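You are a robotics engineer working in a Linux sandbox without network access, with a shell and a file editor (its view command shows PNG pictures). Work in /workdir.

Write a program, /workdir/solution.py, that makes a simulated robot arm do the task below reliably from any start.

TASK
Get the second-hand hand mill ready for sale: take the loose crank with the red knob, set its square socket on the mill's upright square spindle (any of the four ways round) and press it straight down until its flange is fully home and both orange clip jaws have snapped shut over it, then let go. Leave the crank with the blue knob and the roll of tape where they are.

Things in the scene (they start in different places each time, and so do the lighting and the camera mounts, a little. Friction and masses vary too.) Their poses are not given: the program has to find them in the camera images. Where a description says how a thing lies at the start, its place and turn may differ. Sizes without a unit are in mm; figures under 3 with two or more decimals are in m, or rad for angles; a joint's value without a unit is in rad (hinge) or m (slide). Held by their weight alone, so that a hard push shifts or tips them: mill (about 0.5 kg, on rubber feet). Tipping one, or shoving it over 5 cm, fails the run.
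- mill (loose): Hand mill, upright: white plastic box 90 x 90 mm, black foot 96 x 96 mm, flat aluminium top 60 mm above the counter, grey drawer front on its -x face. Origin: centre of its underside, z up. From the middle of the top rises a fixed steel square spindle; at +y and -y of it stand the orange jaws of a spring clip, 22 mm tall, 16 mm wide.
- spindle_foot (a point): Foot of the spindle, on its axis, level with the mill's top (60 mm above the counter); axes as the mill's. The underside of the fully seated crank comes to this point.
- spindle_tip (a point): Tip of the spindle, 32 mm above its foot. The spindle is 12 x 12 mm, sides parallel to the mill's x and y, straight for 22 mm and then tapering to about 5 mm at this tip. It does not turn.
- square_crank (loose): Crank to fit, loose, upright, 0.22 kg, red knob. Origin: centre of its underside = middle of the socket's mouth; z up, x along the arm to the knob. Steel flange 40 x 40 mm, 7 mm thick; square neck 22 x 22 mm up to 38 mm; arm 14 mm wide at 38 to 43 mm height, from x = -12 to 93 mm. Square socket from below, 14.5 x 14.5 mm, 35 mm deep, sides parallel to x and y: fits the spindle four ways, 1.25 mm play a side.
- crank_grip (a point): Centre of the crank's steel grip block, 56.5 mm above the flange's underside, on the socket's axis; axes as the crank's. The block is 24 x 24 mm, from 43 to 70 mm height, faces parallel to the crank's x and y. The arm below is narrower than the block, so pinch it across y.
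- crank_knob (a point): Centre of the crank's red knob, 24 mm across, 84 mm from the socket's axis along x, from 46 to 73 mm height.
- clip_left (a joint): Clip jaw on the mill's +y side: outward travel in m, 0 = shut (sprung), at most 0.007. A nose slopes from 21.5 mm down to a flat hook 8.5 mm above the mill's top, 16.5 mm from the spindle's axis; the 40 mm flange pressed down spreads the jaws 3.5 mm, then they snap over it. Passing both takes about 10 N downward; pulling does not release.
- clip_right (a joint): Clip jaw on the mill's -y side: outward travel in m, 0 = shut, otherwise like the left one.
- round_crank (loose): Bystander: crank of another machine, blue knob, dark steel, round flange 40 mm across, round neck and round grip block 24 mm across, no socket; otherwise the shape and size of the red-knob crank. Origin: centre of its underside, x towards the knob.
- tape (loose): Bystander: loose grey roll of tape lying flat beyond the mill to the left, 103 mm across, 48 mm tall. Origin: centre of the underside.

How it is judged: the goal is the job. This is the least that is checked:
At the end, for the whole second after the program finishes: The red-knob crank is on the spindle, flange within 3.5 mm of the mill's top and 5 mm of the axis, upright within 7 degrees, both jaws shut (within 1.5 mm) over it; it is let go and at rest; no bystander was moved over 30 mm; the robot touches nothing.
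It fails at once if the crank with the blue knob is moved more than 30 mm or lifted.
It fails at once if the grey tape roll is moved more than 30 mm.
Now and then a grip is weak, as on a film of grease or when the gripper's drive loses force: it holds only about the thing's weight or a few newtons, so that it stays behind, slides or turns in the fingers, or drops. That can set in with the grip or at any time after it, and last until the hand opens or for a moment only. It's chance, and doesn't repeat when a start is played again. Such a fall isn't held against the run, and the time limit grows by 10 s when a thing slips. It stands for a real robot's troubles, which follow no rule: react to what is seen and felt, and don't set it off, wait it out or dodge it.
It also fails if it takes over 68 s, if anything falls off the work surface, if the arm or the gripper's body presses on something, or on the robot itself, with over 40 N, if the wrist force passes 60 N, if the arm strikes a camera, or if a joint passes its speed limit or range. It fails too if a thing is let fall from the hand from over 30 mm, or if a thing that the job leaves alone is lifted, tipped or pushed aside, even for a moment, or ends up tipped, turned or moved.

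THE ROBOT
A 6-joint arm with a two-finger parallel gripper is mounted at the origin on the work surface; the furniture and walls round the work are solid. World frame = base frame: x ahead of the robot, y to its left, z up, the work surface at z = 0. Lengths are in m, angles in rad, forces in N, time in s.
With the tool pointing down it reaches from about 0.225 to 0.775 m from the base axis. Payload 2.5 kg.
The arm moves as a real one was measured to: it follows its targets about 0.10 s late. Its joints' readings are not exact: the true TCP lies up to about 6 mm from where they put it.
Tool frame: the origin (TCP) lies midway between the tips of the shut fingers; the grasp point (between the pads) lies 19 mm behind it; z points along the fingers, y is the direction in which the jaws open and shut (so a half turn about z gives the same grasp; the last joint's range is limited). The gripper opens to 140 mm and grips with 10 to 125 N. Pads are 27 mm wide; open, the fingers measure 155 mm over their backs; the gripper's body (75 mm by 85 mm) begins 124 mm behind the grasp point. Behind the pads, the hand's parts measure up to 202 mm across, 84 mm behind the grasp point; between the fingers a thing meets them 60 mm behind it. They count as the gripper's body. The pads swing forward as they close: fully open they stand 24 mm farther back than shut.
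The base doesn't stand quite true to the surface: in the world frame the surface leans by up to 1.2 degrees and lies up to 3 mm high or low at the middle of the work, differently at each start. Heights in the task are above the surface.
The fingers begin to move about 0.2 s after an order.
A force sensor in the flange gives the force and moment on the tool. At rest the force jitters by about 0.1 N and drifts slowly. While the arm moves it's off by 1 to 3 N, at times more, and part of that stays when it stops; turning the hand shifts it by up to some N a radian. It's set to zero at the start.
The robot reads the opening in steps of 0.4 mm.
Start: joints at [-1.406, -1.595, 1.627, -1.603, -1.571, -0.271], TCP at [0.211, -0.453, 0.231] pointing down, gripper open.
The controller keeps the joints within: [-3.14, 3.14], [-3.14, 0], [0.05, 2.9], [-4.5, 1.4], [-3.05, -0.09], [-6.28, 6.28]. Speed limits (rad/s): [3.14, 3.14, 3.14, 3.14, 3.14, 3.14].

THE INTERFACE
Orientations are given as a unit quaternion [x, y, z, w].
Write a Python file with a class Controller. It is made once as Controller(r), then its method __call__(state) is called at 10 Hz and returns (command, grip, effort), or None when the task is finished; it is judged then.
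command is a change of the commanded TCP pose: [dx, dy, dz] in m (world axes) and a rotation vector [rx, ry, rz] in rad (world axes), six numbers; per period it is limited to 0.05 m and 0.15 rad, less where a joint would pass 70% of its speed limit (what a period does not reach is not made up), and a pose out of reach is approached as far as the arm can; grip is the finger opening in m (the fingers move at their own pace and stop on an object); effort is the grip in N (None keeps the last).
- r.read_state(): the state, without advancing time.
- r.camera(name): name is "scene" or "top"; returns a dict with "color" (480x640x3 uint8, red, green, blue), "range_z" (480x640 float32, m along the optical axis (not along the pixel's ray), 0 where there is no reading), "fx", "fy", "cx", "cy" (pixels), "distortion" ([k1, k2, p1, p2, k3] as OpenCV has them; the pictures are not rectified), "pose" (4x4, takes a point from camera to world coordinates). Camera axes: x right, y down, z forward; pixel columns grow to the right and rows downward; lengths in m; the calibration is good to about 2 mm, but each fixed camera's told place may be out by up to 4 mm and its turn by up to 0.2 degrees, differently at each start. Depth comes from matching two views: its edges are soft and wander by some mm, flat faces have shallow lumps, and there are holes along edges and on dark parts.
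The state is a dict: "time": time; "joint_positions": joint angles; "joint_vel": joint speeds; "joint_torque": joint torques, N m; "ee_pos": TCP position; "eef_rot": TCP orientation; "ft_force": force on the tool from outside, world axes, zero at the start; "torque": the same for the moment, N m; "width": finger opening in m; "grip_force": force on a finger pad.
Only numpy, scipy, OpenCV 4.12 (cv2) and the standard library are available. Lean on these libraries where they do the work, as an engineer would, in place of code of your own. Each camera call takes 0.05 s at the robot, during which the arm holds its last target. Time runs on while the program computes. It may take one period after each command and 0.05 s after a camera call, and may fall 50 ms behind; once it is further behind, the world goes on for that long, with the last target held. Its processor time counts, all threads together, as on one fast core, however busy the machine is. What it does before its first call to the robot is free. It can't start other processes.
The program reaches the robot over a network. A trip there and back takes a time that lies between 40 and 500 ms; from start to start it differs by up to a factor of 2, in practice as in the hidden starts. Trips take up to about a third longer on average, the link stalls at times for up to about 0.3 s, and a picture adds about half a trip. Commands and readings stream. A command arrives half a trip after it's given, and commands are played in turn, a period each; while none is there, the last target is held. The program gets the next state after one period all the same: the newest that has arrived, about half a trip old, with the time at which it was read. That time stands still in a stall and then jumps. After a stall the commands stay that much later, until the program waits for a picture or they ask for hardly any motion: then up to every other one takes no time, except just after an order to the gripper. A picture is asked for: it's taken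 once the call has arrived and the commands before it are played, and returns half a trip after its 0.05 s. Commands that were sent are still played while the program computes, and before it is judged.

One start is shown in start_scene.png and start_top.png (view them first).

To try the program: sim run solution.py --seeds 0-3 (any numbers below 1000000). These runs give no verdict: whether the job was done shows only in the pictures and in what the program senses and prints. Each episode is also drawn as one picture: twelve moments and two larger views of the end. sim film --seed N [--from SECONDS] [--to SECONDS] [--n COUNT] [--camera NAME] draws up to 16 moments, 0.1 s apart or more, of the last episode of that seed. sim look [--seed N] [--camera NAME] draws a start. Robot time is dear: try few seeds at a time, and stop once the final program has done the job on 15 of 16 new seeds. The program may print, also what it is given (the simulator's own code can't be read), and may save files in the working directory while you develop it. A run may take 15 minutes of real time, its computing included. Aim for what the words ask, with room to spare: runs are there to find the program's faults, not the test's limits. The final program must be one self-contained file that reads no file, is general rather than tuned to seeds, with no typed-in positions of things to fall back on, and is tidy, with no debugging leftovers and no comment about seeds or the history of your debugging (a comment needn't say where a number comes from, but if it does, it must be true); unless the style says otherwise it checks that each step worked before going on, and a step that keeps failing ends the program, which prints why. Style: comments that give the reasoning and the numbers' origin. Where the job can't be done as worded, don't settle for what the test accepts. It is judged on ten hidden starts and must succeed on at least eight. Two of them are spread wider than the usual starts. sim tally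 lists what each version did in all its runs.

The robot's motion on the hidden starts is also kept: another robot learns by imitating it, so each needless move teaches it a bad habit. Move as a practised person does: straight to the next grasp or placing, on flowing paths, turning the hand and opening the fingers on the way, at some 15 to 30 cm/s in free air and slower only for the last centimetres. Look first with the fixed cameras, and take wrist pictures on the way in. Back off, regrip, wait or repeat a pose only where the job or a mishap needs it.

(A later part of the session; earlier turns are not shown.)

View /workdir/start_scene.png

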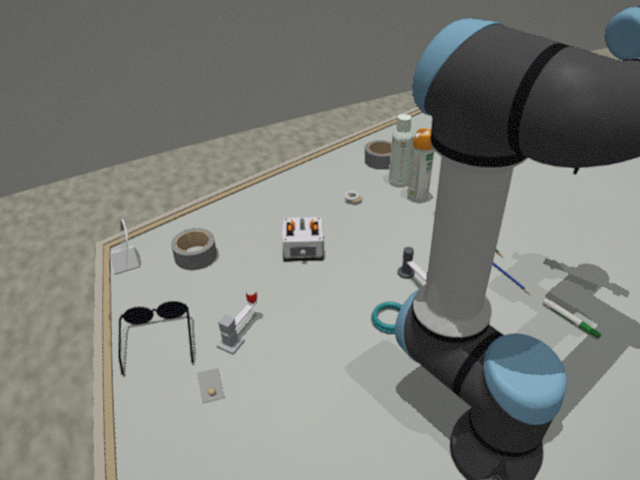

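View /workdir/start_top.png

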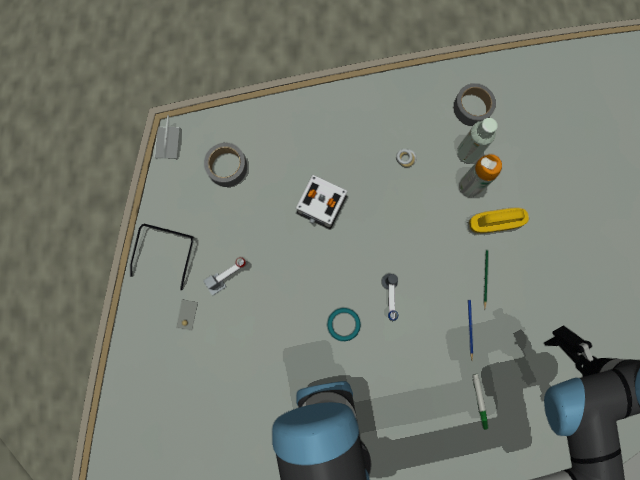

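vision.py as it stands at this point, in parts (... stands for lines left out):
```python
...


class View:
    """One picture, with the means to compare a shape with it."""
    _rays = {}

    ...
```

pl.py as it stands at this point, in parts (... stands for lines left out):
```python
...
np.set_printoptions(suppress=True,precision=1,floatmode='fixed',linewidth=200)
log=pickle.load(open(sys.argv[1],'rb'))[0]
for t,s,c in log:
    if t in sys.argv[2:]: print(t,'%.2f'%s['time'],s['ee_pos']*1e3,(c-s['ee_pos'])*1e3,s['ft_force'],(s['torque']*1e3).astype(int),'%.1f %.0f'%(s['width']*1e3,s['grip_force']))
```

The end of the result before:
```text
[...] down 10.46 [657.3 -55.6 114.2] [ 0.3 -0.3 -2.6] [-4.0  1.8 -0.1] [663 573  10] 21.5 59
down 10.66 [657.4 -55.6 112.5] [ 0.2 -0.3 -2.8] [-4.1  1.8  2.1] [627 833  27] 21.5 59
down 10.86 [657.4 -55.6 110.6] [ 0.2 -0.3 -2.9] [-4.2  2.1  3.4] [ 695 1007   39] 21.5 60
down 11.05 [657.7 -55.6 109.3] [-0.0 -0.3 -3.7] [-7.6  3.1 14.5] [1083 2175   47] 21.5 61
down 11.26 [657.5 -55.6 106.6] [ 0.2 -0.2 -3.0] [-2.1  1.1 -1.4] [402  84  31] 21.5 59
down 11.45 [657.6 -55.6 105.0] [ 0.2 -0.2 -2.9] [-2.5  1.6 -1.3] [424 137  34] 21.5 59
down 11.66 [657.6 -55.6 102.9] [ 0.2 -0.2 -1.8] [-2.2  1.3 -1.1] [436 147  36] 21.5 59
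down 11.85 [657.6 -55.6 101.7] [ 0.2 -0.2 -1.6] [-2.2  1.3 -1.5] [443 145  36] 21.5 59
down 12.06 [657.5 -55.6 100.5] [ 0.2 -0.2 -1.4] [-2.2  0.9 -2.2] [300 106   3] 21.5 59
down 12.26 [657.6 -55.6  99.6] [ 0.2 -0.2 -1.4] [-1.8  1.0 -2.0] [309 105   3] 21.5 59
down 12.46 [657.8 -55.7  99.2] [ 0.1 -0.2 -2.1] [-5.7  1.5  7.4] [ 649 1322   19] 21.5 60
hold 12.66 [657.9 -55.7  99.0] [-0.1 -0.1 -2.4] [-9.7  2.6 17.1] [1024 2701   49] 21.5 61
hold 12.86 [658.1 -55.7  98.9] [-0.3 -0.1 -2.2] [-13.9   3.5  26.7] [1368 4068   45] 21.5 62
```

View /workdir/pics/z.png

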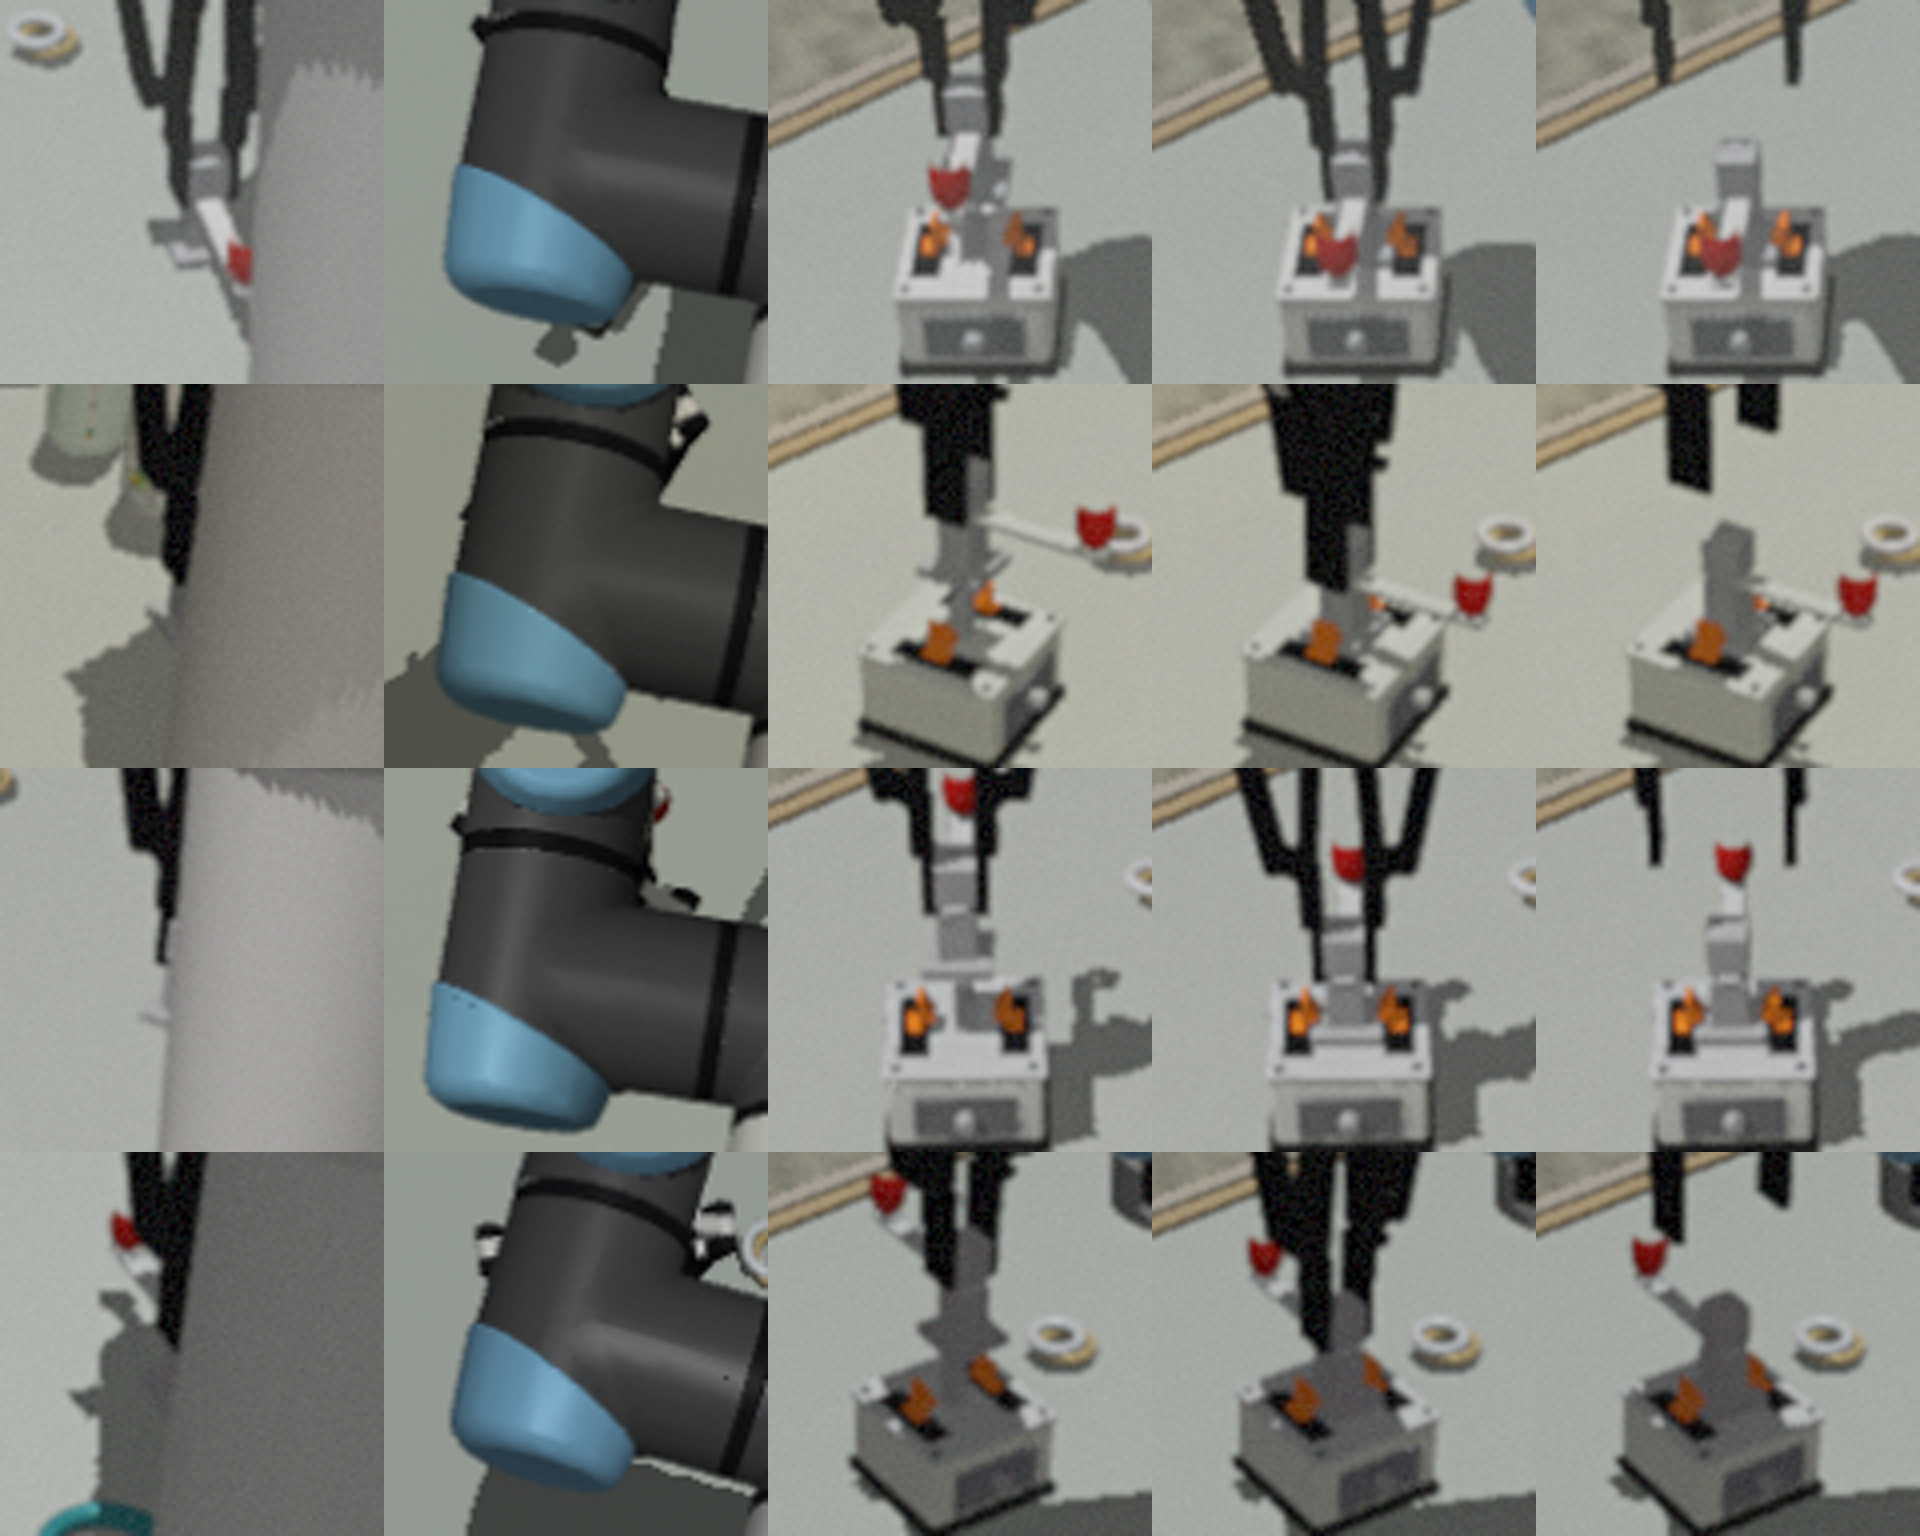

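```bash
cd /workdir; cat > solution.py <<'E'
"""Fit the red-knob crank on the hand mill's spindle and press it home.

Both fixed cameras find the mill and the crank. Camera and joint errors together can reach a
centimetre, while the spindle's taper catches only (14.5 - 5) / 2 = 4.75 mm, so the held crank is
looked at once just above the spindle: in one camera's view of both, those errors cancel. The rest
is done by feel, and a last picture confirms it. A crank that slips is gripped afresh; one that
falls is looked for and picked up as it lies.

Sizes are the task's unless a comment says otherwise. Units: m, rad, N, s.
"""
import itertools

import cv2
import numpy as np
from scipy.spatial.transform import Rotation

MM = 1e-3
DEG = np.pi / 180
X, Y, Z = np.eye(3)

MILL_TOP = 60 * MM
SPINDLE = 32 * MM                           # the tip, above the mill's top
BLOCK = np.array([0, 0, 56.5]) * MM         # centres of grip block and knob in the crank's frame
KNOB = np.array([84, 0, 59]) * MM
KNOB_RADIUS = 12 * MM
PAD_DEPTH = 19 * MM                         # from the TCP back to the grasp point

PERIOD = 0.1
SPEED, ACCELERATION = 0.28, 0.7             # in free air; full speed after 0.4 s
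TURN_RATE = 1.0                             # well under the 1.5 rad/s that commands are cut to
OPENING = 64 * MM                           # 20 mm a side round the block, twice the worst aim
EFFORT = 70                                 # holds the hardest press if friction is over 0.25
HOVER = SPINDLE + 18 * MM                   # room for a crank that has slid down in the fingers
TIME_LIMIT, SLIP_TIME = 68, 10


class Mishap(Exception):
    """A step went wrong in a way that a fresh look and a fresh grip can mend."""


class GiveUp(Exception):
    """The job cannot go on."""


# ------------------------------------------------------------------------------------ geometry

def unit(v):
    return v / np.maximum(np.linalg.norm(v, axis=-1, keepdims=True), 1e-12)


def angle(u, v):
    return np.arccos(np.clip(unit(u) @ unit(v), -1, 1))


def turn(rotvec):
    return Rotation.from_rotvec(rotvec).as_matrix()


def turn_between(start, end):
    """Rotation vector, in world axes, that takes one orientation to another."""
    return Rotation.from_matrix(end @ start.T).as_rotvec()


def turn_size(start, end):
    return np.linalg.norm(turn_between(start, end), axis=-1)


def swing(u, v):
    """The least rotation that takes direction u to direction v."""
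    return Rotation.align_vectors([v], [u])[0].as_matrix()


class Pose:
    """A rigid transform; calling it transforms points."""

    def __init__(self, R, p):
        self.R, self.p = np.array(R, float), np.array(p, float)
        self.x, self.y, self.z = self.R.T

    def __call__(self, points):
        return np.asarray(points) @ self.R.T + self.p

    def __matmul__(self, other):
        return Pose(self.R @ other.R, self(other.p))

    def inv(self):
        return Pose(self.R.T, -self.p @ self.R)

    def moved(self, shift):
        return Pose(self.R, self.p + shift)

    def height(self, points):
        return (points - self.p) @ self.z


def box(x0, x1, y0, y1, z0, z1):
    """Lowest and highest corner of a box given in mm."""
    return np.array([[x0, y0, z0], [x1, y1, z1]]) * MM


def inside(boxes, points, margin=0.):
    return np.any([((points > lo - margin) & (points < hi + margin)).all(-1) for lo, hi in boxes], 0)


def behind(boxes, eye, points):
    """Which points the boxes hide. They are shrunk a little so as not to hide their own edges."""
    hidden = np.zeros(len(points), bool)
    rays = points - eye + 1e-12
    for lo, hi in boxes:
        a, b = (lo + .2 * MM - eye) / rays, (hi - .2 * MM - eye) / rays
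        hidden |= np.minimum(a, b).max(1) < np.minimum(np.maximum(a, b).min(1), 1)
    return hidden


def strew(lo, hi, spacing):
    """Points spread evenly over a box, which may be flat or a line."""
    counts = np.maximum(((hi - lo) / spacing + 1e-6).astype(int), 1)
    return lo + (hi - lo) * (np.array(list(np.ndindex(*counts))) + .5) / counts


class Shape:
    """A thing as the cameras see it: the edges and faces of some boxes, and perhaps the knob."""

    def __init__(self, boxes, solids, knob=False):
        self.solids, self.knob = solids, knob
        edges, faces = [], []
        for corners, axis in itertools.product(boxes, np.eye(3)):
            second, third = np.roll(axis, 1), np.roll(axis, 2)
            for u, v in itertools.product(set(corners @ second), set(corners @ third)):
                line = corners * axis + u * second + v * third
                edges += [(p, axis) for p in strew(*line, 3 * MM)]       # about one per pixel
            for corner, sign in zip(corners, (-1, 1)):
                face = corners * (1 - axis) + corner * axis
                faces += [(p, sign * axis) for p in strew(*face, 10 * MM)]
        self.edges = np.array(edges)
        self.faces = np.array([(p, n) for p, n in faces if not inside(solids, p + MM * n)])

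    def outline(self, eye):
        """The edge points, with their tangents, that show from eye (in the shape's frame)."""
        points, tangents = self.edges[:, 0], self.edges[:, 1]
        if self.knob:
            rays = unit(points - eye)
            covered = ((np.linalg.norm(np.cross(rays, KNOB - eye), axis=1) < KNOB_RADIUS)
                       & ((points - KNOB) @ (KNOB - eye) > 0))
            _, u, v = np.linalg.svd((KNOB - eye)[None])[2]
            t = np.linspace(0, 2 * np.pi, 25, endpoint=False)[:, None]
            rim = KNOB + KNOB_RADIUS * (np.cos(t) * u + np.sin(t) * v)
            points = np.vstack([points[~covered], rim])
            tangents = np.vstack([tangents[~covered], np.cos(t) * v - np.sin(t) * u])
        shown = ~behind(self.solids, eye, points)
        return points[shown], tangents[shown]


CRANK_PARTS = [box(-20, 20, -20, 20, 0, 7), box(-11, 11, -11, 11, 7, 38),
               box(-12, 93, -7, 7, 38, 43), box(-12, 12, -12, 12, 43, 70)]
CRANK = Shape(CRANK_PARTS, CRANK_PARTS, knob=True)
# Which way is down, in the crank's frame, for each face of its convex hull that it can rest on:
# upright, on the arm's tip, on either side, on its back, upside down.
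RESTS = unit(np.array([[0, 0, -1], [38, 0, -73], [0, 63, 8], [0, -63, 8], [-63, 0, 8], [-3, 0, 96]]))

# The mill's top plate and the two black strips on it, partly hidden by the jaws and the spindle.
# Plate, strips and the jaws' backs were measured in the top camera's pictures.
MILL_FITTINGS = [box(-9, 9, 16, 35, 60, 82), box(-9, 9, -35, -16, 60, 82), box(-7, 7, -7, 7, 60, 92)]
MILL = Shape([box(-46, 46, -46, 46, 60, 60), box(-28, 28, 20.5, 37.5, 60, 60),
              box(-28, 28, -37.5, -20.5, 60, 60)], MILL_FITTINGS)
MILL_BODY = box(-48, 48, -48, 48, 0, 60)

# The hand in the tool frame, generously: as it hides a held block, and as it needs room when open.
HAND_SHUT = [box(-22, 22, 5, 28, -60, 7), box(-22, 22, -28, -5, -60, 7), box(-25, 25, -55, 55, -300, -45)]
HAND_OPEN = [box(-17, 17, -45, 45, -60, 0), box(-25, 25, -75, 75, -145, -55), box(-45, 45, -50, 50, -350, -140)]


# -------------------------------------------------------------------------------------- vision

class View:
    """One picture, with the means to compare a shape with it."""

    lens_rays = {}

    def __init__(self, shot, correction=Pose(np.eye(3), np.zeros(3))):
        self.pose = correction @ Pose(shot["pose"][:3, :3], shot["pose"][:3, 3])
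        self.focal = np.array([shot["fx"], shot["fy"]])
        self.centre = np.array([shot["cx"], shot["cy"]])
        self.distortion = np.asarray(shot["distortion"], float)
        self.color = shot["color"].astype(np.float32)
        self.brightness = np.percentile(self.color[::8, ::8], 70)        # about the counter's
        self.depth = shot["range_z"]
        lens = (*self.focal, *self.centre, *self.distortion)
        if lens not in self.lens_rays:
            rows, cols = self.depth.shape
            grid = (np.dstack(np.meshgrid(range(cols), range(rows))) - self.centre) / self.focal
            flat = cv2.undistortPoints(grid.reshape(-1, 1, 2), np.eye(3), self.distortion)
            self.lens_rays[lens] = np.float32(np.dstack([flat.reshape(grid.shape), np.ones((rows, cols))]))
        self.rays = cv2.transform(self.lens_rays[lens], self.pose.R)     # world axes, at depth 1

    def cloud(self, pixels):
        """World points of those of the given pixels that have a depth."""
        known = self.depth[pixels] > 0
        return self.rays[pixels][known] * self.depth[pixels][known][:, None] + self.pose.p

    def project(self, points):
        """Pixel positions and depths of world points."""
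        q = (points - self.pose.p) @ self.pose.R
        x, y = q[..., 0] / q[..., 2], q[..., 1] / q[..., 2]
        k1, k2, p1, p2, k3 = self.distortion
        r2 = x * x + y * y
        gain = 1 + r2 * (k1 + r2 * (k2 + r2 * k3)) + 2 * (p1 * y + p2 * x)
        bent = np.stack([x * gain + p2 * r2, y * gain + p1 * r2], -1)
        return np.float32(bent * self.focal + self.centre), q[..., 2]

    def depth_gap(self, points):
        """How far behind each of an n x m array of points the seen surface lies (nan: no reading)."""
        pixels, depth = self.project(points)
        seen = cv2.remap(self.depth, pixels, None, cv2.INTER_NEAREST)
        return np.where(seen > 0, seen - depth, np.nan)

    def at_height(self, ray, level, height):
        """Where a ray from the camera is at the given height in the frame `level`."""
        return self.pose.p + ray * (height - level.height(self.pose.p)) / (ray @ level.z)[..., None]

    def counter(self):
        """A frame on the work surface, fitted to the low points within the arm's reach."""
        P = self.cloud(np.s_[::4, ::4])
        P = P[(abs(P[:, 2]) < .03) & (P[:, 0] > .1) & (np.hypot(P[:, 0], P[:, 1]) < .8)]
        for _ in range(5):
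            A = np.c_[P[:, :2], np.ones(len(P))]
            k = np.linalg.lstsq(A, P[:, 2], rcond=None)[0]
            miss = P[:, 2] - A @ k
            P = P[abs(miss) < 2.5 * miss.std()]
        return Pose(turn([k[1], -k[0], 0]), k[2] * Z)

    def orange_patches(self):
        r, g, b = cv2.split(self.color)
        return patches((r > 1.15 * g) & (g > 1.35 * b) & (r - b > 30), 21)   # joins the two jaws

    def red_patches(self):
        r, g, b = cv2.split(self.color)
        return patches((r > 1.3 * g) & (r > 1.3 * b) & (r - g > 14) & (g - b < .3 * (r - g)), 7)

    def edge_scorer(self, shape, pose, hand=None):
        """A function that rates poses near `pose` by the contrast across the shape's edges."""
        points, tangents = shape.outline(pose.inv()(self.pose.p))
        share = 1 / len(points)
        hidden = self.depth_gap(pose(points)[None])[0] < -.2             # the arm is in the way
        if hand:
            hidden |= behind(HAND_SHUT, hand.inv()(self.pose.p), (hand.inv() @ pose)(points))
        if hidden.all():
            return lambda R, p: np.zeros(len(p))
        points, tangents = points[~hidden], tangents[~hidden]
        along = unit(self.project(pose(points + MM * tangents))[0] - self.project(pose(points))[0])
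        across = np.float32(along[:, ::-1] * [.5, -.5])

        def score(R, p):
            pixels = self.project(points @ R.transpose(0, 2, 1) + p[:, None])[0]
            a, b = (cv2.remap(self.color, pixels + s, None, cv2.INTER_CUBIC) for s in (across, -across))
            contrast = np.sqrt((a - b) ** 2 @ np.full(3, 1 / 3, np.float32)) / self.brightness
            # Saturating keeps a few stark edges, such as shadows, from outweighing the rest.
            return share * (contrast / (contrast + .4)).sum(1)
        return score

    def depth_score(self, R, p, counter, mill):
        """Rates crank poses by depth: up to +1 for each face point where something other than
        counter or mill is seen, down to -1 where the camera sees right through it."""
        points = CRANK.faces[:, 0] @ R.transpose(0, 2, 1) + p[:, None]
        rays = unit(points - self.pose.p)
        facing = np.maximum(-(CRANK.faces[:, 1] @ R.transpose(0, 2, 1) * rays).sum(-1), 0)
        gap = self.depth_gap(points)
        seen = points + rays * gap[..., None]
        loose = (counter.height(seen) > 6 * MM) & ~inside([MILL_BODY], mill.inv()(seen), 5 * MM)
        match = loose * np.exp(-(gap / (12 * MM)) ** 2) - np.clip(gap / (12 * MM) - 1, 0, 1)
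        return (np.nan_to_num(match) * facing).sum(1) / facing.sum(1)


def patches(mask, reach):
    """Pixel indices of a mask's patches, largest first; pixels within `reach` belong together."""
    labels = cv2.connectedComponents(cv2.dilate(np.uint8(mask), np.ones((reach, reach), np.uint8)))[1]
    rows, cols = np.nonzero(mask)
    ids = labels[rows, cols]
    sizes = np.bincount(ids)
    return [(rows[ids == i], cols[ids == i]) for i in np.argsort(-sizes) if sizes[i] >= 6]


def refine(scorers, pose, shifts, turns=(), pivot=np.zeros(3), rounds=7):
    """The best pose and its score, searching about plus or minus each shift and each turn about
    `pivot`. Edges give many local peaks, so this samples widely and then narrows in on the best."""
    rng = np.random.default_rng(0)
    basis = np.array([np.r_[s, 0, 0, 0] for s in shifts] + [np.r_[0, 0, 0, t] for t in turns])
    trials = rng.uniform(-1, 1, (400, len(basis)))
    trials[0] = 0
    for _ in range(rounds):
        change = trials @ basis
        R = turn(change[:, 3:]) @ pose.R
        p = pose(pivot) + change[:, :3] - R @ pivot
        scores = sum(score(R, p) for score in scorers)
        best = np.argsort(-scores)[:10]
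        spread = 1.3 * np.atleast_2d(np.cov(trials[best].T))
        trials = np.vstack([trials[best], rng.multivariate_normal(trials[best[0]], spread, 80)])
    return Pose(R[best[0]], p[best[0]]), scores[best[0]]


def best_of(fits):
    return max(fits, key=lambda fit: fit[1], default=(None, -np.inf))


def fit_mill(view, guess, shift, yaw):
    return refine([view.edge_scorer(MILL, guess)], guess, [shift * guess.x, shift * guess.y], [yaw * guess.z])


def find_mill(view, counter):
    """The pair of orange jaws gives the mill's middle and y axis; its edges then fix the pose."""
    fits = []
    for pixels in view.orange_patches():
        heights = counter.height(view.cloud(pixels))
        if 15 < len(heights) < 300 and abs(np.median(heights) - 70 * MM) < 20 * MM:
            jaws = counter.inv()(view.at_height(view.rays[pixels], counter, 70 * MM))
            y = np.linalg.svd(jaws - jaws.mean(0), full_matrices=False)[2][0]
            guess = counter @ Pose(turn(Z * np.arctan2(-y[0], y[1])), jaws.mean(0) * [1, 1, 0])
            fits.append(fit_mill(view, guess, 6 * MM, 6 * DEG))
    return best_of(fits)


def find_resting_crank(views, counter, mill, rests):
    """The red crank resting on the counter in one of the given ways. Each way fixes the knob's
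    height, and so its place on the first view's ray; depth then tells where the arm points."""
    guesses = []
    for pixels, down in itertools.product(views[0].red_patches()[:4], rests):
        knob_height = (CRANK.edges[:, 0] @ down).max() - KNOB @ down
        knob = views[0].at_height(views[0].rays[pixels].mean(0), counter, knob_height)
        R = counter.R @ turn(np.arange(0, 360, 3)[:, None] * DEG * Z) @ swing(down, -Z)
        p = knob - R @ KNOB
        scores = sum(view.depth_score(R, p, counter, mill) for view in views)
        guesses.append((Pose(R[scores.argmax()], p[scores.argmax()]), scores.max()))
    fits = []
    for guess, _ in sorted(guesses, key=lambda g: -g[1])[:3]:
        pose, _ = refine([view.edge_scorer(CRANK, guess) for view in views], guess,
                         [5 * MM * counter.x, 5 * MM * counter.y], [8 * DEG * counter.z], KNOB)
        fits.append((pose, crank_evidence(views, pose, counter, mill)))
    return best_of(fits)


def find_propped_crank(views, counter, mill):
    """The red crank in any pose, as when it has fallen on or against the mill."""
    R = Rotation.random(2500, 0).as_matrix()
    guesses = []
    for pixels in views[0].red_patches()[:2]:
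        heights = counter.height(views[0].cloud(pixels))
        if not len(heights):
            continue
        for lift in (-8 * MM, 4 * MM, 16 * MM):          # depth is vague on so small a thing
            knob = views[0].at_height(views[0].rays[pixels].mean(0), counter, np.percentile(heights, 80) + lift)
            ends = (np.array([0 * Z, BLOCK]) - KNOB) @ R.transpose(0, 2, 1) + knob
            free = R[((counter.height(ends) > 0) & ~inside([MILL_BODY], mill.inv()(ends))).all(1)]
            if len(free):
                scores = sum(view.depth_score(free, knob - free @ KNOB, counter, mill) for view in views)
                guesses += [(Pose(free[i], knob - free[i] @ KNOB), scores[i]) for i in np.argsort(-scores)[:3]]
    by_depth = [lambda R, p, view=view: .3 * view.depth_score(R, p, counter, mill) for view in views]
    fits = []
    for pose, _ in sorted(guesses, key=lambda g: -g[1])[:5]:
        for span in (2, 1):
            scorers = by_depth + [view.edge_scorer(CRANK, pose) for view in views]
            pose, _ = refine(scorers, pose, span * 3 * MM * np.eye(3), span * 5 * DEG * np.eye(3), KNOB / 2, 10)
        fits.append((pose, crank_evidence(views, pose, counter, mill)))
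    return best_of(fits)


def crank_evidence(views, pose, counter, mill):
    """How well edges and depth together bear out a pose of the crank, summed over the views."""
    R, p = pose.R[None], pose.p[None]
    return sum(view.edge_scorer(CRANK, pose)(R, p) + .3 * view.depth_score(R, p, counter, mill) for view in views)[0]


def knob_near(view, point, within):
    """The point on the red knob's ray nearest to `point`, or None if none comes that near."""
    for pixels in view.red_patches():
        ray = unit(view.rays[pixels].mean(0))
        nearest = view.pose.p + ray * (ray @ (point - view.pose.p))
        if np.linalg.norm(nearest - point) < within:
            return nearest
    return None


def find_held_crank(view, expected, hand):
    """The crank in the fingers, its distance from the camera left open. Flat pads let it turn
    only about the pinch axis; that is believed only if it explains the picture clearly better."""
    right, down = view.pose.x, view.pose.y
    fits = [refine([view.edge_scorer(CRANK, expected, hand)], expected, [14 * MM * right, 14 * MM * down])]
    knob = knob_near(view, expected(KNOB), 90 * MM)
    if knob is not None:
        R = turn(np.arange(-50, 51)[:, None] * DEG * hand.y) @ expected.R
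        scores = view.edge_scorer(CRANK, expected, hand)(R, knob - R @ KNOB)
        R = R[scores.argmax()]
        guess = Pose(R, knob - R @ KNOB)
        pose, score = refine([view.edge_scorer(CRANK, guess, hand.moved(guess(BLOCK) - expected(BLOCK)))],
                             guess, [4 * MM * right, 4 * MM * down], [8 * DEG * hand.y], KNOB)
        fits.append((pose, score / 1.12))
    return best_of(fits)


def height_on_spindle(view, seat):
    """The flange's height over its seat if the crank is seen on the spindle, otherwise None."""
    guess = seat.moved(12 * MM * seat.z)
    sideways = unit(np.cross(seat.z, seat.p - view.pose.p))
    pose, _ = refine([view.edge_scorer(CRANK, guess)], guess, [18 * MM * seat.z, 1.25 * MM * sideways])
    if knob_near(view, pose(KNOB), 22 * MM) is None:     # the play lets the knob swing 20 mm
        return None
    return seat.height(pose.p)


# ------------------------------------------------------------------------------------ planning

def within_reach(hand):
    """Whether the arm is neither stretched nor folded up with the hand there."""
    wrist = hand(-.35 * Z)
    radius = np.hypot(*wrist[:2])
    return radius > .24 and np.hypot(radius, wrist[2] - .16) < .85


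def grips():
    """Ways to hold the grip block, as (hand in the crank's frame, cost). Straight down across y is
    the proper one. The others are for a fallen crank: the hand leans one way to take it and ends
    leaning the other way, and the fingers go less deep so that their corners clear the counter."""
    for jaws, lean in itertools.product((Y, -Y, X, -X), (0, 20, -20, 40, -40, 50, -50, 60, -60)):
        R = turn(lean * DEG * jaws) @ np.c_[np.cross(jaws, -Z), jaws, -Z]
        if jaws[1] and abs(lean) <= 20:
            yield Pose(R, BLOCK + PAD_DEPTH * R[:, 2]), abs(lean) / 20
        else:
            yield Pose(R, BLOCK + 3 * MM * (Z + R[:, 2])), 3 + abs(jaws[0])


def plan(hand, crank, mill, clutter, eye):
    """The cheapest pair of a grip and a way round on the spindle: little turning and leaning, no
    clutter in the way, and the knob not hidden behind the fingers from the camera at `eye`."""
    options = []
    for grip, grip_cost in grips():
        pick = crank @ grip
        lean = angle(-pick.z, mill.z)
        if lean > 62 * DEG or abs(pick.y @ mill.z) > .6 or not within_reach(pick):
            continue
        pick_cost = (grip_cost + 4 * lean ** 2 + .5 * turn_size(hand.R, pick.R)
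                     + .1 * inside(HAND_OPEN, pick.inv()(clutter)).sum())
        for quarter in range(4):
            seat = mill @ Pose(turn(quarter * 90 * DEG * Z), MILL_TOP * Z)
            place = seat @ grip
            if within_reach(place.moved(HOVER * seat.z)):
                away = (seat.p - eye) * [1, 1, 0]
                cost = (pick_cost + turn_size(pick.R, place.R) + 4 * angle(-place.z, mill.z) ** 2
                        + 2 * (angle(seat.x, away) < 35 * DEG)
                        + 3 * (angle(-place.z, eye - seat.p) < 40 * DEG))
                options.append(((grip, seat), -cost))
    if not options:
        raise GiveUp("the crank lies where, or in a way that, the hand cannot take it and stand it up")
    return best_of(options)[0]


def rounded(corners, radius=.06):
    """Points 1 mm apart along a polyline whose corners are cut by parabolas."""
    points = [corners[0]]
    for corner, following in zip(corners[1:], corners[2:]):
        a, b = (corner + unit(q - corner) * min(radius, .7 * np.linalg.norm(q - corner))
                for q in (points[-1], following))
        points += [(1 - t) ** 2 * a + 2 * t * (1 - t) * corner + t * t * b for t in np.linspace(0, 1, 20)]
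    points = np.array(points + [corners[-1]])
    run = np.r_[0, np.cumsum(np.linalg.norm(np.diff(points, axis=0), axis=1))]
    even = np.linspace(0, run[-1], max(int(run[-1] / MM), 20))
    return np.stack([np.interp(even, run, column) for column in points.T], 1), even


def trajectory(start, via, goal, straight):
    """Poses, one per period, along a flowing path. The hand turns on the way, except over the
    first and last stretches, whose lengths `straight` gives."""
    points, run = rounded([start.p, *via, goal.p])
    length = max(run[-1], 1e-6)
    first, last = (min(s, length / 3) for s in straight)
    progress = np.clip((np.linspace(0, length, len(run)) - first) / (length - first - last), 0, 1)
    progress = (progress + progress ** 2 * (3 - 2 * progress)) / 2
    rotation = turn_between(start.R, goal.R)
    middle = (run[1:] + run[:-1]) / 2
    speed = np.minimum(SPEED, np.sqrt(2 * ACCELERATION * np.minimum(middle, (length - middle) / 2)))
    lapse = np.maximum(np.diff(run) / np.maximum(speed, 1e-3),
                       np.diff(progress) * np.linalg.norm(rotation) / TURN_RATE)
    clock = np.r_[0, np.cumsum(lapse)]
    for t in np.linspace(0, clock[-1], int(clock[-1] / PERIOD) + 2)[1:]:
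        yield Pose(turn(rotation * np.interp(t, clock, progress)) @ start.R,
                   [np.interp(t, clock, column) for column in points.T])


# ------------------------------------------------------------------------------------- the job

class Controller:
    """The job is written as generators that yield one command per period."""

    def __init__(self, r):
        self.r = r
        self.state = None
        self.target = None          # the commanded hand pose
        self.opening = OPENING
        self.deadline = TIME_LIMIT - 2
        self.corrections = {}       # per camera, into the frame that both agree on
        self.counter = self.mill = self.clutter = self.eye = None
        self.free_spot = None       # where the crank first stood
        self.seat = None            # the crank's pose when home
        self.grip = None            # the hand's pose in the crank's frame
        self.job = self.run()

    def __call__(self, state):
        self.state = state
        try:
            if state["time"] > self.deadline:
                raise GiveUp("out of time")
            return next(self.job, None)
        except GiveUp as reason:
            print(f"Stopped: {reason}.")
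            return None

    def run(self):
        self.target = self.hand()
        crank = self.free_spot = self.first_look()
        for attempt in range(4):
            if attempt:
                crank = yield from self.look_again()
            try:
                yield from self.pick(crank)
                if not self.on_spindle(crank):
                    yield from self.carry(self.seat.moved(HOVER * self.seat.z))
                    yield from self.line_up()
                yield from self.press_home()
                print("Done: the crank is home and clipped.")
                return
            except Mishap as mishap:
                print(f"At {self.state['time']:.1f} s: {mishap}.")
        self.opening = OPENING
        yield from self.wait(4)
        yield from self.withdraw()
        raise GiveUp("four attempts went wrong")

    # Sensing

    def hand(self):
        return Pose(Rotation.from_quat(self.state["eef_rot"]).as_matrix(), self.state["ee_pos"])

    def held_crank(self):
        return self.hand() @ self.grip.inv()

    def on_spindle(self, crank):
        foot = self.mill.inv()(crank.p)
        return np.hypot(*foot[:2]) < 8 * MM and angle(crank.z, self.mill.z) < 15 * DEG

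    def check_held(self):
        if self.state["width"] < 15 * MM:                # the squeezed block reads about 22 mm
            raise Mishap("the crank slipped out of the fingers")

    def view(self, name):
        return View(self.r.camera(name), self.corrections[name])

    def first_look(self):
        """Find counter, mill and crank. The two cameras err independently, so each is moved to
        put counter and mill at the mean of what they saw."""
        shots = {name: self.r.camera(name) for name in ("top", "scene")}
        top, scene = View(shots["top"]), View(shots["scene"])
        counters = top.counter(), scene.counter()
        from_top, score = find_mill(top, counters[0])
        if score < .2:
            raise GiveUp("the top camera does not see the mill")
        from_scene, score = fit_mill(scene, counters[1] @ counters[0].inv() @ from_top, 16 * MM, .5 * DEG)
        if score < .12:
            raise GiveUp("the scene camera does not see the mill where the top camera does")
        self.counter = Pose(swing(Z, counters[0].z + counters[1].z), (from_top.p + from_scene.p) / 2)
        for name, counter, mill in zip(shots, counters, (from_top, from_scene)):
            self.corrections[name] = self.counter @ Pose(counter.R, mill.p).inv()
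        self.mill = self.corrections["top"] @ from_top
        self.eye = scene.pose.p
        top = View(shots["top"], self.corrections["top"])
        crank, score = find_resting_crank([top], self.counter, self.mill, RESTS[:1])
        if score < .2:
            raise GiveUp("the top camera does not see the red-knob crank")
        self.note_clutter(top, crank)
        return crank

    def note_clutter(self, top, crank):
        """Keep the points of what stands on the counter, other than the crank. Depth noise reaches
        about 15 mm, and all that is over 0.22 m is the robot."""
        points = top.cloud(np.s_[::3, ::3])
        heights = self.counter.height(points)
        points = points[(heights > 15 * MM) & (heights < .22)]
        self.clutter = points[~inside([box(-20, 96, -20, 20, 0, 73)], crank.inv()(points), 12 * MM)]

    def look_again(self):
        """After a mishap: swing the arm out of the top camera's way and find mill and crank anew."""
        self.opening = OPENING
        yield from self.wait(3)
        bearing = np.arctan2(self.target.p[1], self.target.p[0])
        for aside in (.65, 1.1):
            goal = Pose(swing(self.target.z, -Z) @ self.target.R, turn((bearing - aside) * Z) @ [.42, 0, .26])
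            yield from self.move(goal, [np.r_[self.target.p[:2], .26]], (.05, 0))
            yield from self.settle(20 * MM)
            views = self.view("top"), self.view("scene")
            self.mill, _ = best_of([fit_mill(views[0], self.mill, 2 * MM, 2 * DEG),
                                    fit_mill(views[0], self.mill, 15 * MM, 10 * DEG)])
            crank, score = find_resting_crank(views, self.counter, self.mill, RESTS)
            propped, propped_score = find_propped_crank(views, self.counter, self.mill)
            if propped_score > 1.15 * score:             # its extra freedom always gains a little
                crank, score = propped, propped_score
            if score > .25:
                self.note_clutter(views[0], crank)
                return crank
        raise GiveUp("the crank is not to be seen")

    # Moving

    def step(self, pose):
        command = np.r_[pose.p - self.target.p, turn_between(self.target.R, pose.R)]
        self.target = pose
        return command, self.opening, EFFORT

    def wait(self, periods):
        for _ in range(periods):
            yield self.step(self.target)

    def move(self, goal, via=(), straight=(0, 0)):
        """Move through free air; a force far over the sensor's own wander means it was not free."""
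        before = self.state["ft_force"]
        for pose in trajectory(self.target, via, goal, straight):
            if not self.opening:
                self.check_held()
            force = self.state["ft_force"]
            if min(np.linalg.norm(force), np.linalg.norm(force - before)) > 25:
                yield self.step(self.target.moved(np.clip(self.hand().p - self.target.p, -.028, .028)))
                raise Mishap("the hand ran into something")
            yield self.step(pose)

    def settle(self, within):
        """Let the arm, which lags, come up to its target."""
        for _ in range(15):
            if np.linalg.norm(self.state["ee_pos"] - self.target.p) < within:
                return
            yield self.step(self.target)
        self.target = self.hand()
        raise Mishap("the arm did not reach its target")

    def clear_height(self, start, end, width):
        """The height of the tallest thing within `width` of the line between two places."""
        line, offsets = (end - start)[:2], self.clutter[:, :2] - start[:2]
        along = np.clip(offsets @ line / max(line @ line, 1e-9), 0, 1)
        near = np.linalg.norm(offsets - along[:, None] * line, axis=1) < width
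        return self.clutter[near, 2].max(initial=self.counter.p[2])

    def touch_down(self, distance):
        """Lower at 25 mm/s until something bears the hand's load, then take the pressure off."""
        yield from self.settle(3 * MM)
        before = self.state["ft_force"][2]
        for _ in range(round(distance / (2.5 * MM))):
            if self.state["ft_force"][2] - before > 4:
                break
            yield self.step(self.target.moved(-2.5 * MM * Z))
        for _ in range(3):
            if self.state["ft_force"][2] - before > 4:
                yield self.step(self.target.moved((self.hand().p[2] + MM - self.target.p[2]) * Z))
                return
            yield self.step(self.target)

    def withdraw(self):
        yield from self.move(self.target.moved(-70 * MM * self.target.z))

    def close(self):
        """Shut the fingers and make sure that they squeeze something as wide as the block."""
        self.opening = 0
        ordered = self.state["time"]
        while self.state["time"] < ordered + 1.5:
            yield self.step(self.target)
            if self.state["width"] < 15 * MM:
                raise Mishap("the fingers shut on nothing")
            if self.state["width"] < 27 * MM and self.state["grip_force"] > EFFORT / 2:
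                return
        raise Mishap("the fingers got no firm grip on the block")

    # The steps of the job

    def pick(self, crank):
        self.grip, self.seat = plan(self.target, crank, self.mill, self.clutter, self.eye)
        if self.on_spindle(crank):
            quarters = np.round(turn_between(self.seat.R, crank.R)[2] / (90 * DEG))
            self.seat = self.seat @ Pose(turn(quarters * 90 * DEG * Z), np.zeros(3))
        goal = crank @ self.grip
        # Fingertips that go down to the counter have to feel for it.
        feel = 10 * MM if self.counter.height(goal.p) < 20 * MM else 0
        goal = goal.moved(feel * Z)
        entry = goal(-.1 * Z)
        entry[2] = max(entry[2], self.clear_height(self.target.p, entry, .07) + .03)
        yield from self.move(goal, [entry], (0, .06))
        yield from self.touch_down(feel) if feel else self.settle(12 * MM)
        yield from self.close()

    def carry(self, crank_goal):
        """Lift the crank over all that stands on the way and bring it down to crank_goal."""
        start, goal = self.target, crank_goal @ self.grip
        lowest = self.clear_height(start.p, goal.p, .06) + 25 * MM
        level = max(lowest + np.linalg.norm(self.grip.p), goal.p[2] + 10 * MM, start.p[2] + 10 * MM)
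        yield from self.move(goal, [np.r_[start.p[:2], level], np.r_[goal.p[:2], level]], (.05, .01))

    def line_up(self):
        """Look at the crank above the spindle and learn how it really sits in the hand."""
        yield from self.settle(1.5 * MM)
        view = self.view("scene")
        self.state = self.r.read_state()
        self.check_held()
        hand, expected = self.hand(), self.held_crank()
        seen, score = find_held_crank(view, expected, hand)
        if score < .04:
            return                                       # hidden by the arm: go by feel alone
        # One camera gives the block's direction; its height, which the arm knows, gives the distance.
        block = view.at_height(seen(BLOCK) - view.pose.p, self.seat, self.seat.height(expected(BLOCK)))
        seen = seen.moved(block - seen(BLOCK))
        self.grip = seen.inv() @ hand
        if turn_size(expected.R, seen.R) > 10 * DEG or np.linalg.norm(block - expected(BLOCK)) > 18 * MM:
            yield from self.put_back()
            raise Mishap("the crank shifted in the fingers and was set down")

    def put_back(self):
        yield from self.carry(self.free_spot.moved(25 * MM * Z))
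        yield from self.touch_down(35 * MM)

    def press(self):
        """Lower the crank along the spindle, giving way sideways, until it is stopped.

        Measured on the way down: the jaws' noses resist from 16 mm up, with 10 to 17 N just before
        they let the flange by at 9 mm; then next to nothing until the mill's top, which is as
        stiff as 9 N/mm. The arm runs on for 0.3 s, so at 10 mm/s a stop overshoots by some 25 N.
        Returns "home", "blocked" (on the spindle's tip) or "short"."""
        up = self.seat.z
        zero = self.state["ft_force"]
        peak, clicked = 0, False
        for _ in range(120):
            self.check_held()
            force = self.state["ft_force"] - zero
            load = force @ up
            height = self.seat.height(self.held_crank().p)
            ahead = self.seat.height((self.target @ self.grip.inv()).p)
            peak = max(peak, load)
            clicked |= peak > 4 and load < peak / 2 and 2 * MM < height < 16 * MM
            if height > 21 * MM and load > 7:
                return "blocked"
            if load > (10 if clicked and height < 4 * MM else 26):
                return "home" if clicked or height < 4 * MM else "short"
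            if ahead < -10 * MM:
                break
            side = force - load * up
            give = unit(side) * np.clip((np.linalg.norm(side) - .7) * .25 * MM, 0, .5 * MM)
            advance = np.interp(ahead / MM, [1, 6, 30, 40], [.6, 1.2, 1.5, 3]) * MM
            # Never lead the arm by more than 5 mm near contact, even when readings stall.
            advance = np.clip(ahead - min(height, SPINDLE + 4 * MM) + 5 * MM, 0, advance)
            yield self.step(self.target.moved(give - advance * up))
        return "short"

    def press_home(self):
        """Thread the crank on, press it home and let go; mend it if feel or picture disagree."""
        up = self.seat.z
        for _ in range(5):
            if self.seat.height(self.held_crank().p) > SPINDLE + 4 * MM:
                yield from self.move(self.seat.moved((SPINDLE + 7 * MM) * up) @ self.grip)
            outcome = yield from self.press()
            relaxed = self.target.moved(up * ((self.hand().p - self.target.p) @ up))
            if outcome == "blocked":
                print(f"At {self.state['time']:.1f} s: the socket missed the spindle.")
                # The flange stands on the tip, which tells its true height.
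                self.learn_height(SPINDLE, self.hand())
                yield self.step(relaxed)
                yield from self.move(relaxed.moved(9 * MM * up))
                yield from self.line_up()
                continue
            self.opening = OPENING
            yield self.step(relaxed)
            while self.state["width"] < 30 * MM:
                yield self.step(relaxed)
            yield from self.withdraw()
            view = self.view("scene")
            mill, _ = fit_mill(view, self.mill, 5 * MM, 3 * DEG)
            height = height_on_spindle(view, mill @ self.mill.inv() @ self.seat)
            if height is None:
                raise Mishap("the crank is not on the spindle")
            if outcome == "home" and height < 4.5 * MM:  # on the jaws' noses it stands over 8.5 mm
                return
            print(f"At {self.state['time']:.1f} s: not surely home, {height / MM:.0f} mm up; gripping afresh.")
            slid = height - self.seat.height((relaxed @ self.grip.inv()).p)
            yield from self.move(relaxed.moved(slid * up))
            yield from self.settle(3 * MM)
            yield from self.close()
        raise GiveUp("the crank will not go home")

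    def learn_height(self, height, hand):
        crank = hand @ self.grip.inv()
        self.grip = crank.moved((height - self.seat.height(crank.p)) * self.seat.z).inv() @ hand
E
cat > dev_tail.py <<'E'


import pickle
np.set_printoptions(suppress=True,precision=1)
def _spy(name,show):
    f=globals()[name]
    def g(*a):
        o=f(*a); print('  ',name,show(a,o)); return o
    globals()[name]=g
_pz=lambda a,o:(o[0] and (o[0].p*1e3,o[0].R[2]),round(float(o[1]),3))
for _n in('find_mill','find_resting_crank','find_propped_crank'): _spy(_n,_pz)
_spy('find_held_crank',lambda a,o:((o[0](BLOCK)-a[1](BLOCK))*1e3,round(float(turn_size(a[1].R,o[0].R)/DEG),1),round(float(o[1]),3)))
_spy('height_on_spindle',lambda a,o:o and round(o*1e3,1))
class _R:
    def __init__(s,r,c): s.r=r;s.c=c;s.pics=[]
    def read_state(s): return s.r.read_state()
    def camera(s,n):
        o=s.r.camera(n);c=s.c
        P=lambda q:q and (q.R,q.p)
        s.pics.append(dict(name=n,shot=o,state=s.r.read_state(),mill=P(c.mill),counter=P(c.counter),seat=P(c.seat),grip=P(c.grip),corr=P(c.corrections.get(n)),opening=c.opening));return o
_Base=Controller
class Controller(_Base):
    def __init__(s,r):
        super().__init__(_R(r,s));s.log=[];s.n=0
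    def fault(s,o,tag): return o
    def press(s,*a):
        p0=s.target.p;o=yield from super().press(*a)
        print('   press',o,'t %.1f'%s.state['time'],'crank in seat',s.seat.inv()(s.held_crank().p)@s.seat.R.T*1e3);return o
    def __call__(s,st):
        o=super().__call__(st)
        g=s.job;tag=[]
        while g is not None and hasattr(g,'gi_code'): tag.append(g.gi_code.co_name);g=g.gi_yieldfrom
        if o is not None: o=s.fault(o,tag)
        s.log.append(('/'.join(tag[1:3]),st,s.target.p.copy()))
        if o is None:
            n='/workdir/data/%s_%d_%d.pkl'%(TAG,s.free_spot.p[0]*1e3,s.free_spot.p[1]*1e3);print(n)
            pickle.dump((s.log,s.r.pics),open(n,'wb'))
        return o
E
cat > mk.sh <<'E'
# mk.sh TAG [faultfile]
(cat solution.py; echo "TAG='$1'"; cat dev_tail.py $2) > dev.py
E
sed -i 's/if t in sys.argv\[2:\]/if any(k in t for k in sys.argv[2:])/' pl.py
python3 - <<'E'
import pickle,numpy as np
def fk(q):
    T=np.diag([-1.,-1,1,1]);o=[]
    for t,d,a,al in zip(q,[.1625,0,0,.1333,.0997,.0996],[0,-.425,-.3922,0,0,0],np.array([1,0,0,1,-1,0])*np.pi/2):
        c,s,ca,sa=np.cos(t),np.sin(t),np.cos(al),np.sin(al)
        T=T@[[c,-s*ca,s*sa,a*c],[s,c*ca,-c*sa,a*s],[0,sa,ca,d],[0,0,0,1]]
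    return T
for t,s,c in pickle.load(open('data/r684_22.pkl','rb'))[0][::30]: T=fk(s['joint_positions']);print((s['ee_pos']-T[:3,3])@T[:3,:3])
E
sh mk.sh a; sim run dev.py --seeds 4-11 | grep -v drawn
```

```text
[-0.00064756 -0.00028404  0.24375946]
[-0.00066958 -0.00025357  0.24367819]
[-6.95245670e-04  1.59141671e-04  2.43740435e-01]
[-6.89461297e-04  1.84839968e-04  2.43729339e-01]
[-6.90994388e-04  1.81232467e-04  2.43721080e-01]
seed 4: ran (12.21 s, 0.23 s of it while the program computed)
  peaks (forces smoothed over 0.04 s; joint_speed as a share of its limit): {'wrist_N': 13.78, 'joint_speed': 0.42}
  printed:
       find_mill ((array([661.6, 111.2,  -2.6]), array([0., 0., 1.])), 0.44)
       find_resting_crank ((array([542.3, -36. ,   1.5]), array([ 0., -0.,  1.])), 0.444)
       find_held_crank (array([0.5, 0.6, 0.2]), 0.0, 0.126)
       press home t 9.4 crank in seat [-0.1  0.4  0.5]
       height_on_spindle -1.6
    Done: the crank is home and clipped.
    /workdir/data/a_542_-35.pkl
seed 5: ran (12.67 s, 0.26 s of it while the program computed)
  peaks (forces smoothed over 0.04 s; joint_speed as a share of its limit): {'wrist_N': 17.92, 'joint_speed': 0.3}
  printed:
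       find_mill ((array([551.2,  73.9,  -5.6]), array([ 0., -0.,  1.])), 0.47)
       find_resting_crank ((array([422.2, 173.5,  -0.2]), array([-0.,  0.,  1.])), 0.433)
       find_held_crank (array([-0.8, -0.5,  3.2]), 2.8, 0.121)
       press home t 9.9 crank in seat [0.3 0.9 1.1]
       height_on_spindle -5.0
    Done: the crank is home and clipped.
    /workdir/data/a_422_173.pkl
seed 6: ran (12.39 s, 0.19 s of it while the program computed)
  peaks (forces smoothed over 0.04 s; joint_speed as a share of its limit): {'wrist_N': 12.48, 'joint_speed': 0.43}
  printed:
       find_mill ((array([637. ,  45.2,   6.2]), array([ 0., -0.,  1.])), 0.402)
       find_resting_crank ((array([489.2,  78.7,   7. ]), array([-0.,  0.,  1.])), 0.371)
       find_held_crank (array([ 1.2, -0.4,  1.5]), 0.0, 0.119)
       press home t 9.7 crank in seat [0.2 0.8 0.2]
       height_on_spindle -1.2
    Done: the crank is home and clipped.
    /workdir/data/a_489_78.pkl
seed 7: ran (21.76 s, 1.47 s of it while the program computed)
  peaks (forces smoothed over 0.04 s; joint_speed as a share of its limit): {'wrist_N': 39.0, 'joint_speed': 0.46}
  printed:
       find_mill ((array([535.8, -70.7,   1.5]), array([-0., -0.,  1.])), 0.483)
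       find_resting_crank ((array([ 425.8, -251.1,   -4.3]), array([-0., -0.,  1.])), 0.408)
    At 3.8 s: the crank slipped out of the fingers.
       find_resting_crank ((array([ 427. , -251. ,   -4.3]), array([-0., -0.,  1.])), 0.486)
       find_propped_crank ((array([ 429.8, -257.1,  -11.3]), array([0. , 0.1, 1. ])), 0.472)
       find_held_crank (array([-2.1,  2.9, -4.3]), 0.0, 0.111)
       press blocked t 13.6 crank in seat [ 0.2 -0.9 34.5]
    At 13.6 s: the socket missed the spindle.
       find_held_crank (array([ 1.4, -1.1,  2.3]), 0.0, 0.112)
       press blocked t 15.2 crank in seat [-0.7 -0.4 30.4]
    At 15.2 s: the socket missed the spindle.
       find_held_crank (array([-2.1, -0.3,  3.7]), 4.1, 0.098)
       press home t 19.0 crank in seat [0.9 2.2 2.7]
       height_on_spindle 0.0
    Done: the crank is home and clipped.
    /workdir/data/a_425_-251.pkl
seed 8: ran (13.35 s, 0.25 s of it while the program computed)
  peaks (forces smoothed over 0.04 s; joint_speed as a share of its limit): {'wrist_N': 13.69, 'joint_speed': 0.38}
  printed:
       find_mill ((array([647.4, -18.6,  -1.8]), array([-0.,  0.,  1.])), 0.45)
       find_resting_crank ((array([483.7, 197.2,   1.4]), array([0., 0., 1.])), 0.44)
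       find_held_crank (array([-1.9, -3.8,  0.2]), 0.0, 0.125)
       press home t 10.4 crank in seat [0.2 0.5 0.3]
       height_on_spindle 0.2
    Done: the crank is home and clipped.
    /workdir/data/a_483_197.pkl
seed 9: ran (13.72 s, 0.21 s of it while the program computed)
  peaks (forces smoothed over 0.04 s; joint_speed as a share of its limit): {'wrist_N': 15.7, 'joint_speed': 0.35}
  printed:
       find_mill ((array([634.3,   5.5,  -0.9]), array([-0., -0.,  1.])), 0.472)
       find_resting_crank ((array([467.3, 270.3,  -0.2]), array([-0.,  0.,  1.])), 0.438)
       find_held_crank (array([ 0.9, -1.4,  2. ]), 0.0, 0.137)
       press home t 10.9 crank in seat [-0.1 -0.3  0.6]
       height_on_spindle -0.9
    Done: the crank is home and clipped.
    /workdir/data/a_467_270.pkl
seed 10: ran (33.96 s, 3.06 s of it while the program computed)
  peaks (forces smoothed over 0.04 s; joint_speed as a share of its limit): {'wrist_N': 11.64, 'joint_speed': 0.41}
  printed:
       find_mill ((array([614.3,  -1.8,   1.4]), array([ 0., -0.,  1.])), 0.523)
       find_resting_crank ((array([ 578.7, -180.6,    2.1]), array([ 0., -0.,  1.])), 0.396)
    At 4.4 s: the crank slipped out of the fingers.
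       find_resting_crank ((array([ 593. , -199.9,    1.7]), array([ 0., -0.,  1.])), 0.667)
       find_propped_crank ((array([ 597.3, -200.7,    4.6]), array([-0.1, -0. ,  1. ])), 0.678)
       find_held_crank (array([-11.7,   7.3, -42.7]), 31.8, 0.122)
    At 17.4 s: the crank shifted in the fingers and was set down.
       find_resting_crank ((array([ 662. , -249.3,    0.2]), array([ 0., -0.,  1.])), 0.655)
       find_propped_crank ((array([ 660. , -248.7,   -1.9]), array([ 0.1, -0. ,  1. ])), 0.703)
       find_held_crank (array([1.1, 0.4, 0.9]), 0.0, 0.119)
       press home t 31.2 crank in seat [ 1.2  0.2 -0. ]
       height_on_spindle -1.3
    Done: the crank is home and clipped.
    /workdir/data/a_578_-180.pkl
seed 11: ran (52.28 s, 4.72 s of it while the program computed)
  peaks (forces smoothed over 0.04 s; joint_speed as a share of its limit): {'wrist_N': 7.5, 'joint_speed': 0.47}
  printed:
       find_mill ((array([599.2, -36. ,  -3.7]), array([-0.,  0.,  1.])), 0.473)
       find_resting_crank ((array([564. , 148.7,  -4. ]), array([-0.,  0.,  1.])), 0.388)
       find_held_crank (array([-10.7,   5.2, -42.5]), 33.6, 0.179)
    At 9.8 s: the crank shifted in the fingers and was set down.
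       find_resting_crank ((array([660.1, 120. ,  -3.3]), array([-0.,  0.,  1.])), 0.644)
       find_propped_crank ((array([656.9, 121.4,  -3.6]), array([ 0., -0.,  1.])), 0.701)
       find_held_crank (array([-10.6,   5.4, -42.4]), 33.2, 0.178)
    At 23.2 s: the crank shifted in the fingers and was set down.
       find_resting_crank ((array([657.8, 122.3,  -3.3]), array([-0.,  0.,  1.])), 0.711)
       find_propped_crank ((array([658.8, 122.5,  -1.5]), array([-0., -0.,  1.])), 0.746)
       find_held_crank (array([-10.7,   4.7, -41.6]), 31.3, 0.172)
    At 36.4 s: the crank shifted in the fingers and was set down.
       find_resting_crank ((array([658.8, 121.6,  -3.3]), array([-0.,  0.,  1.])), 0.704)
       find_propped_crank ((array([658.6, 122. ,  -5.1]), array([ 0., -0.,  1.])), 0.743)
       find_held_crank (array([-10.6,   5.2, -42.3]), 33.5, 0.176)
    At 49.7 s: the crank shifted in the fingers and was set down.
    Stopped: four attempts went wrong.
    /workdir/data/a_564_148.pkl
8 run
```

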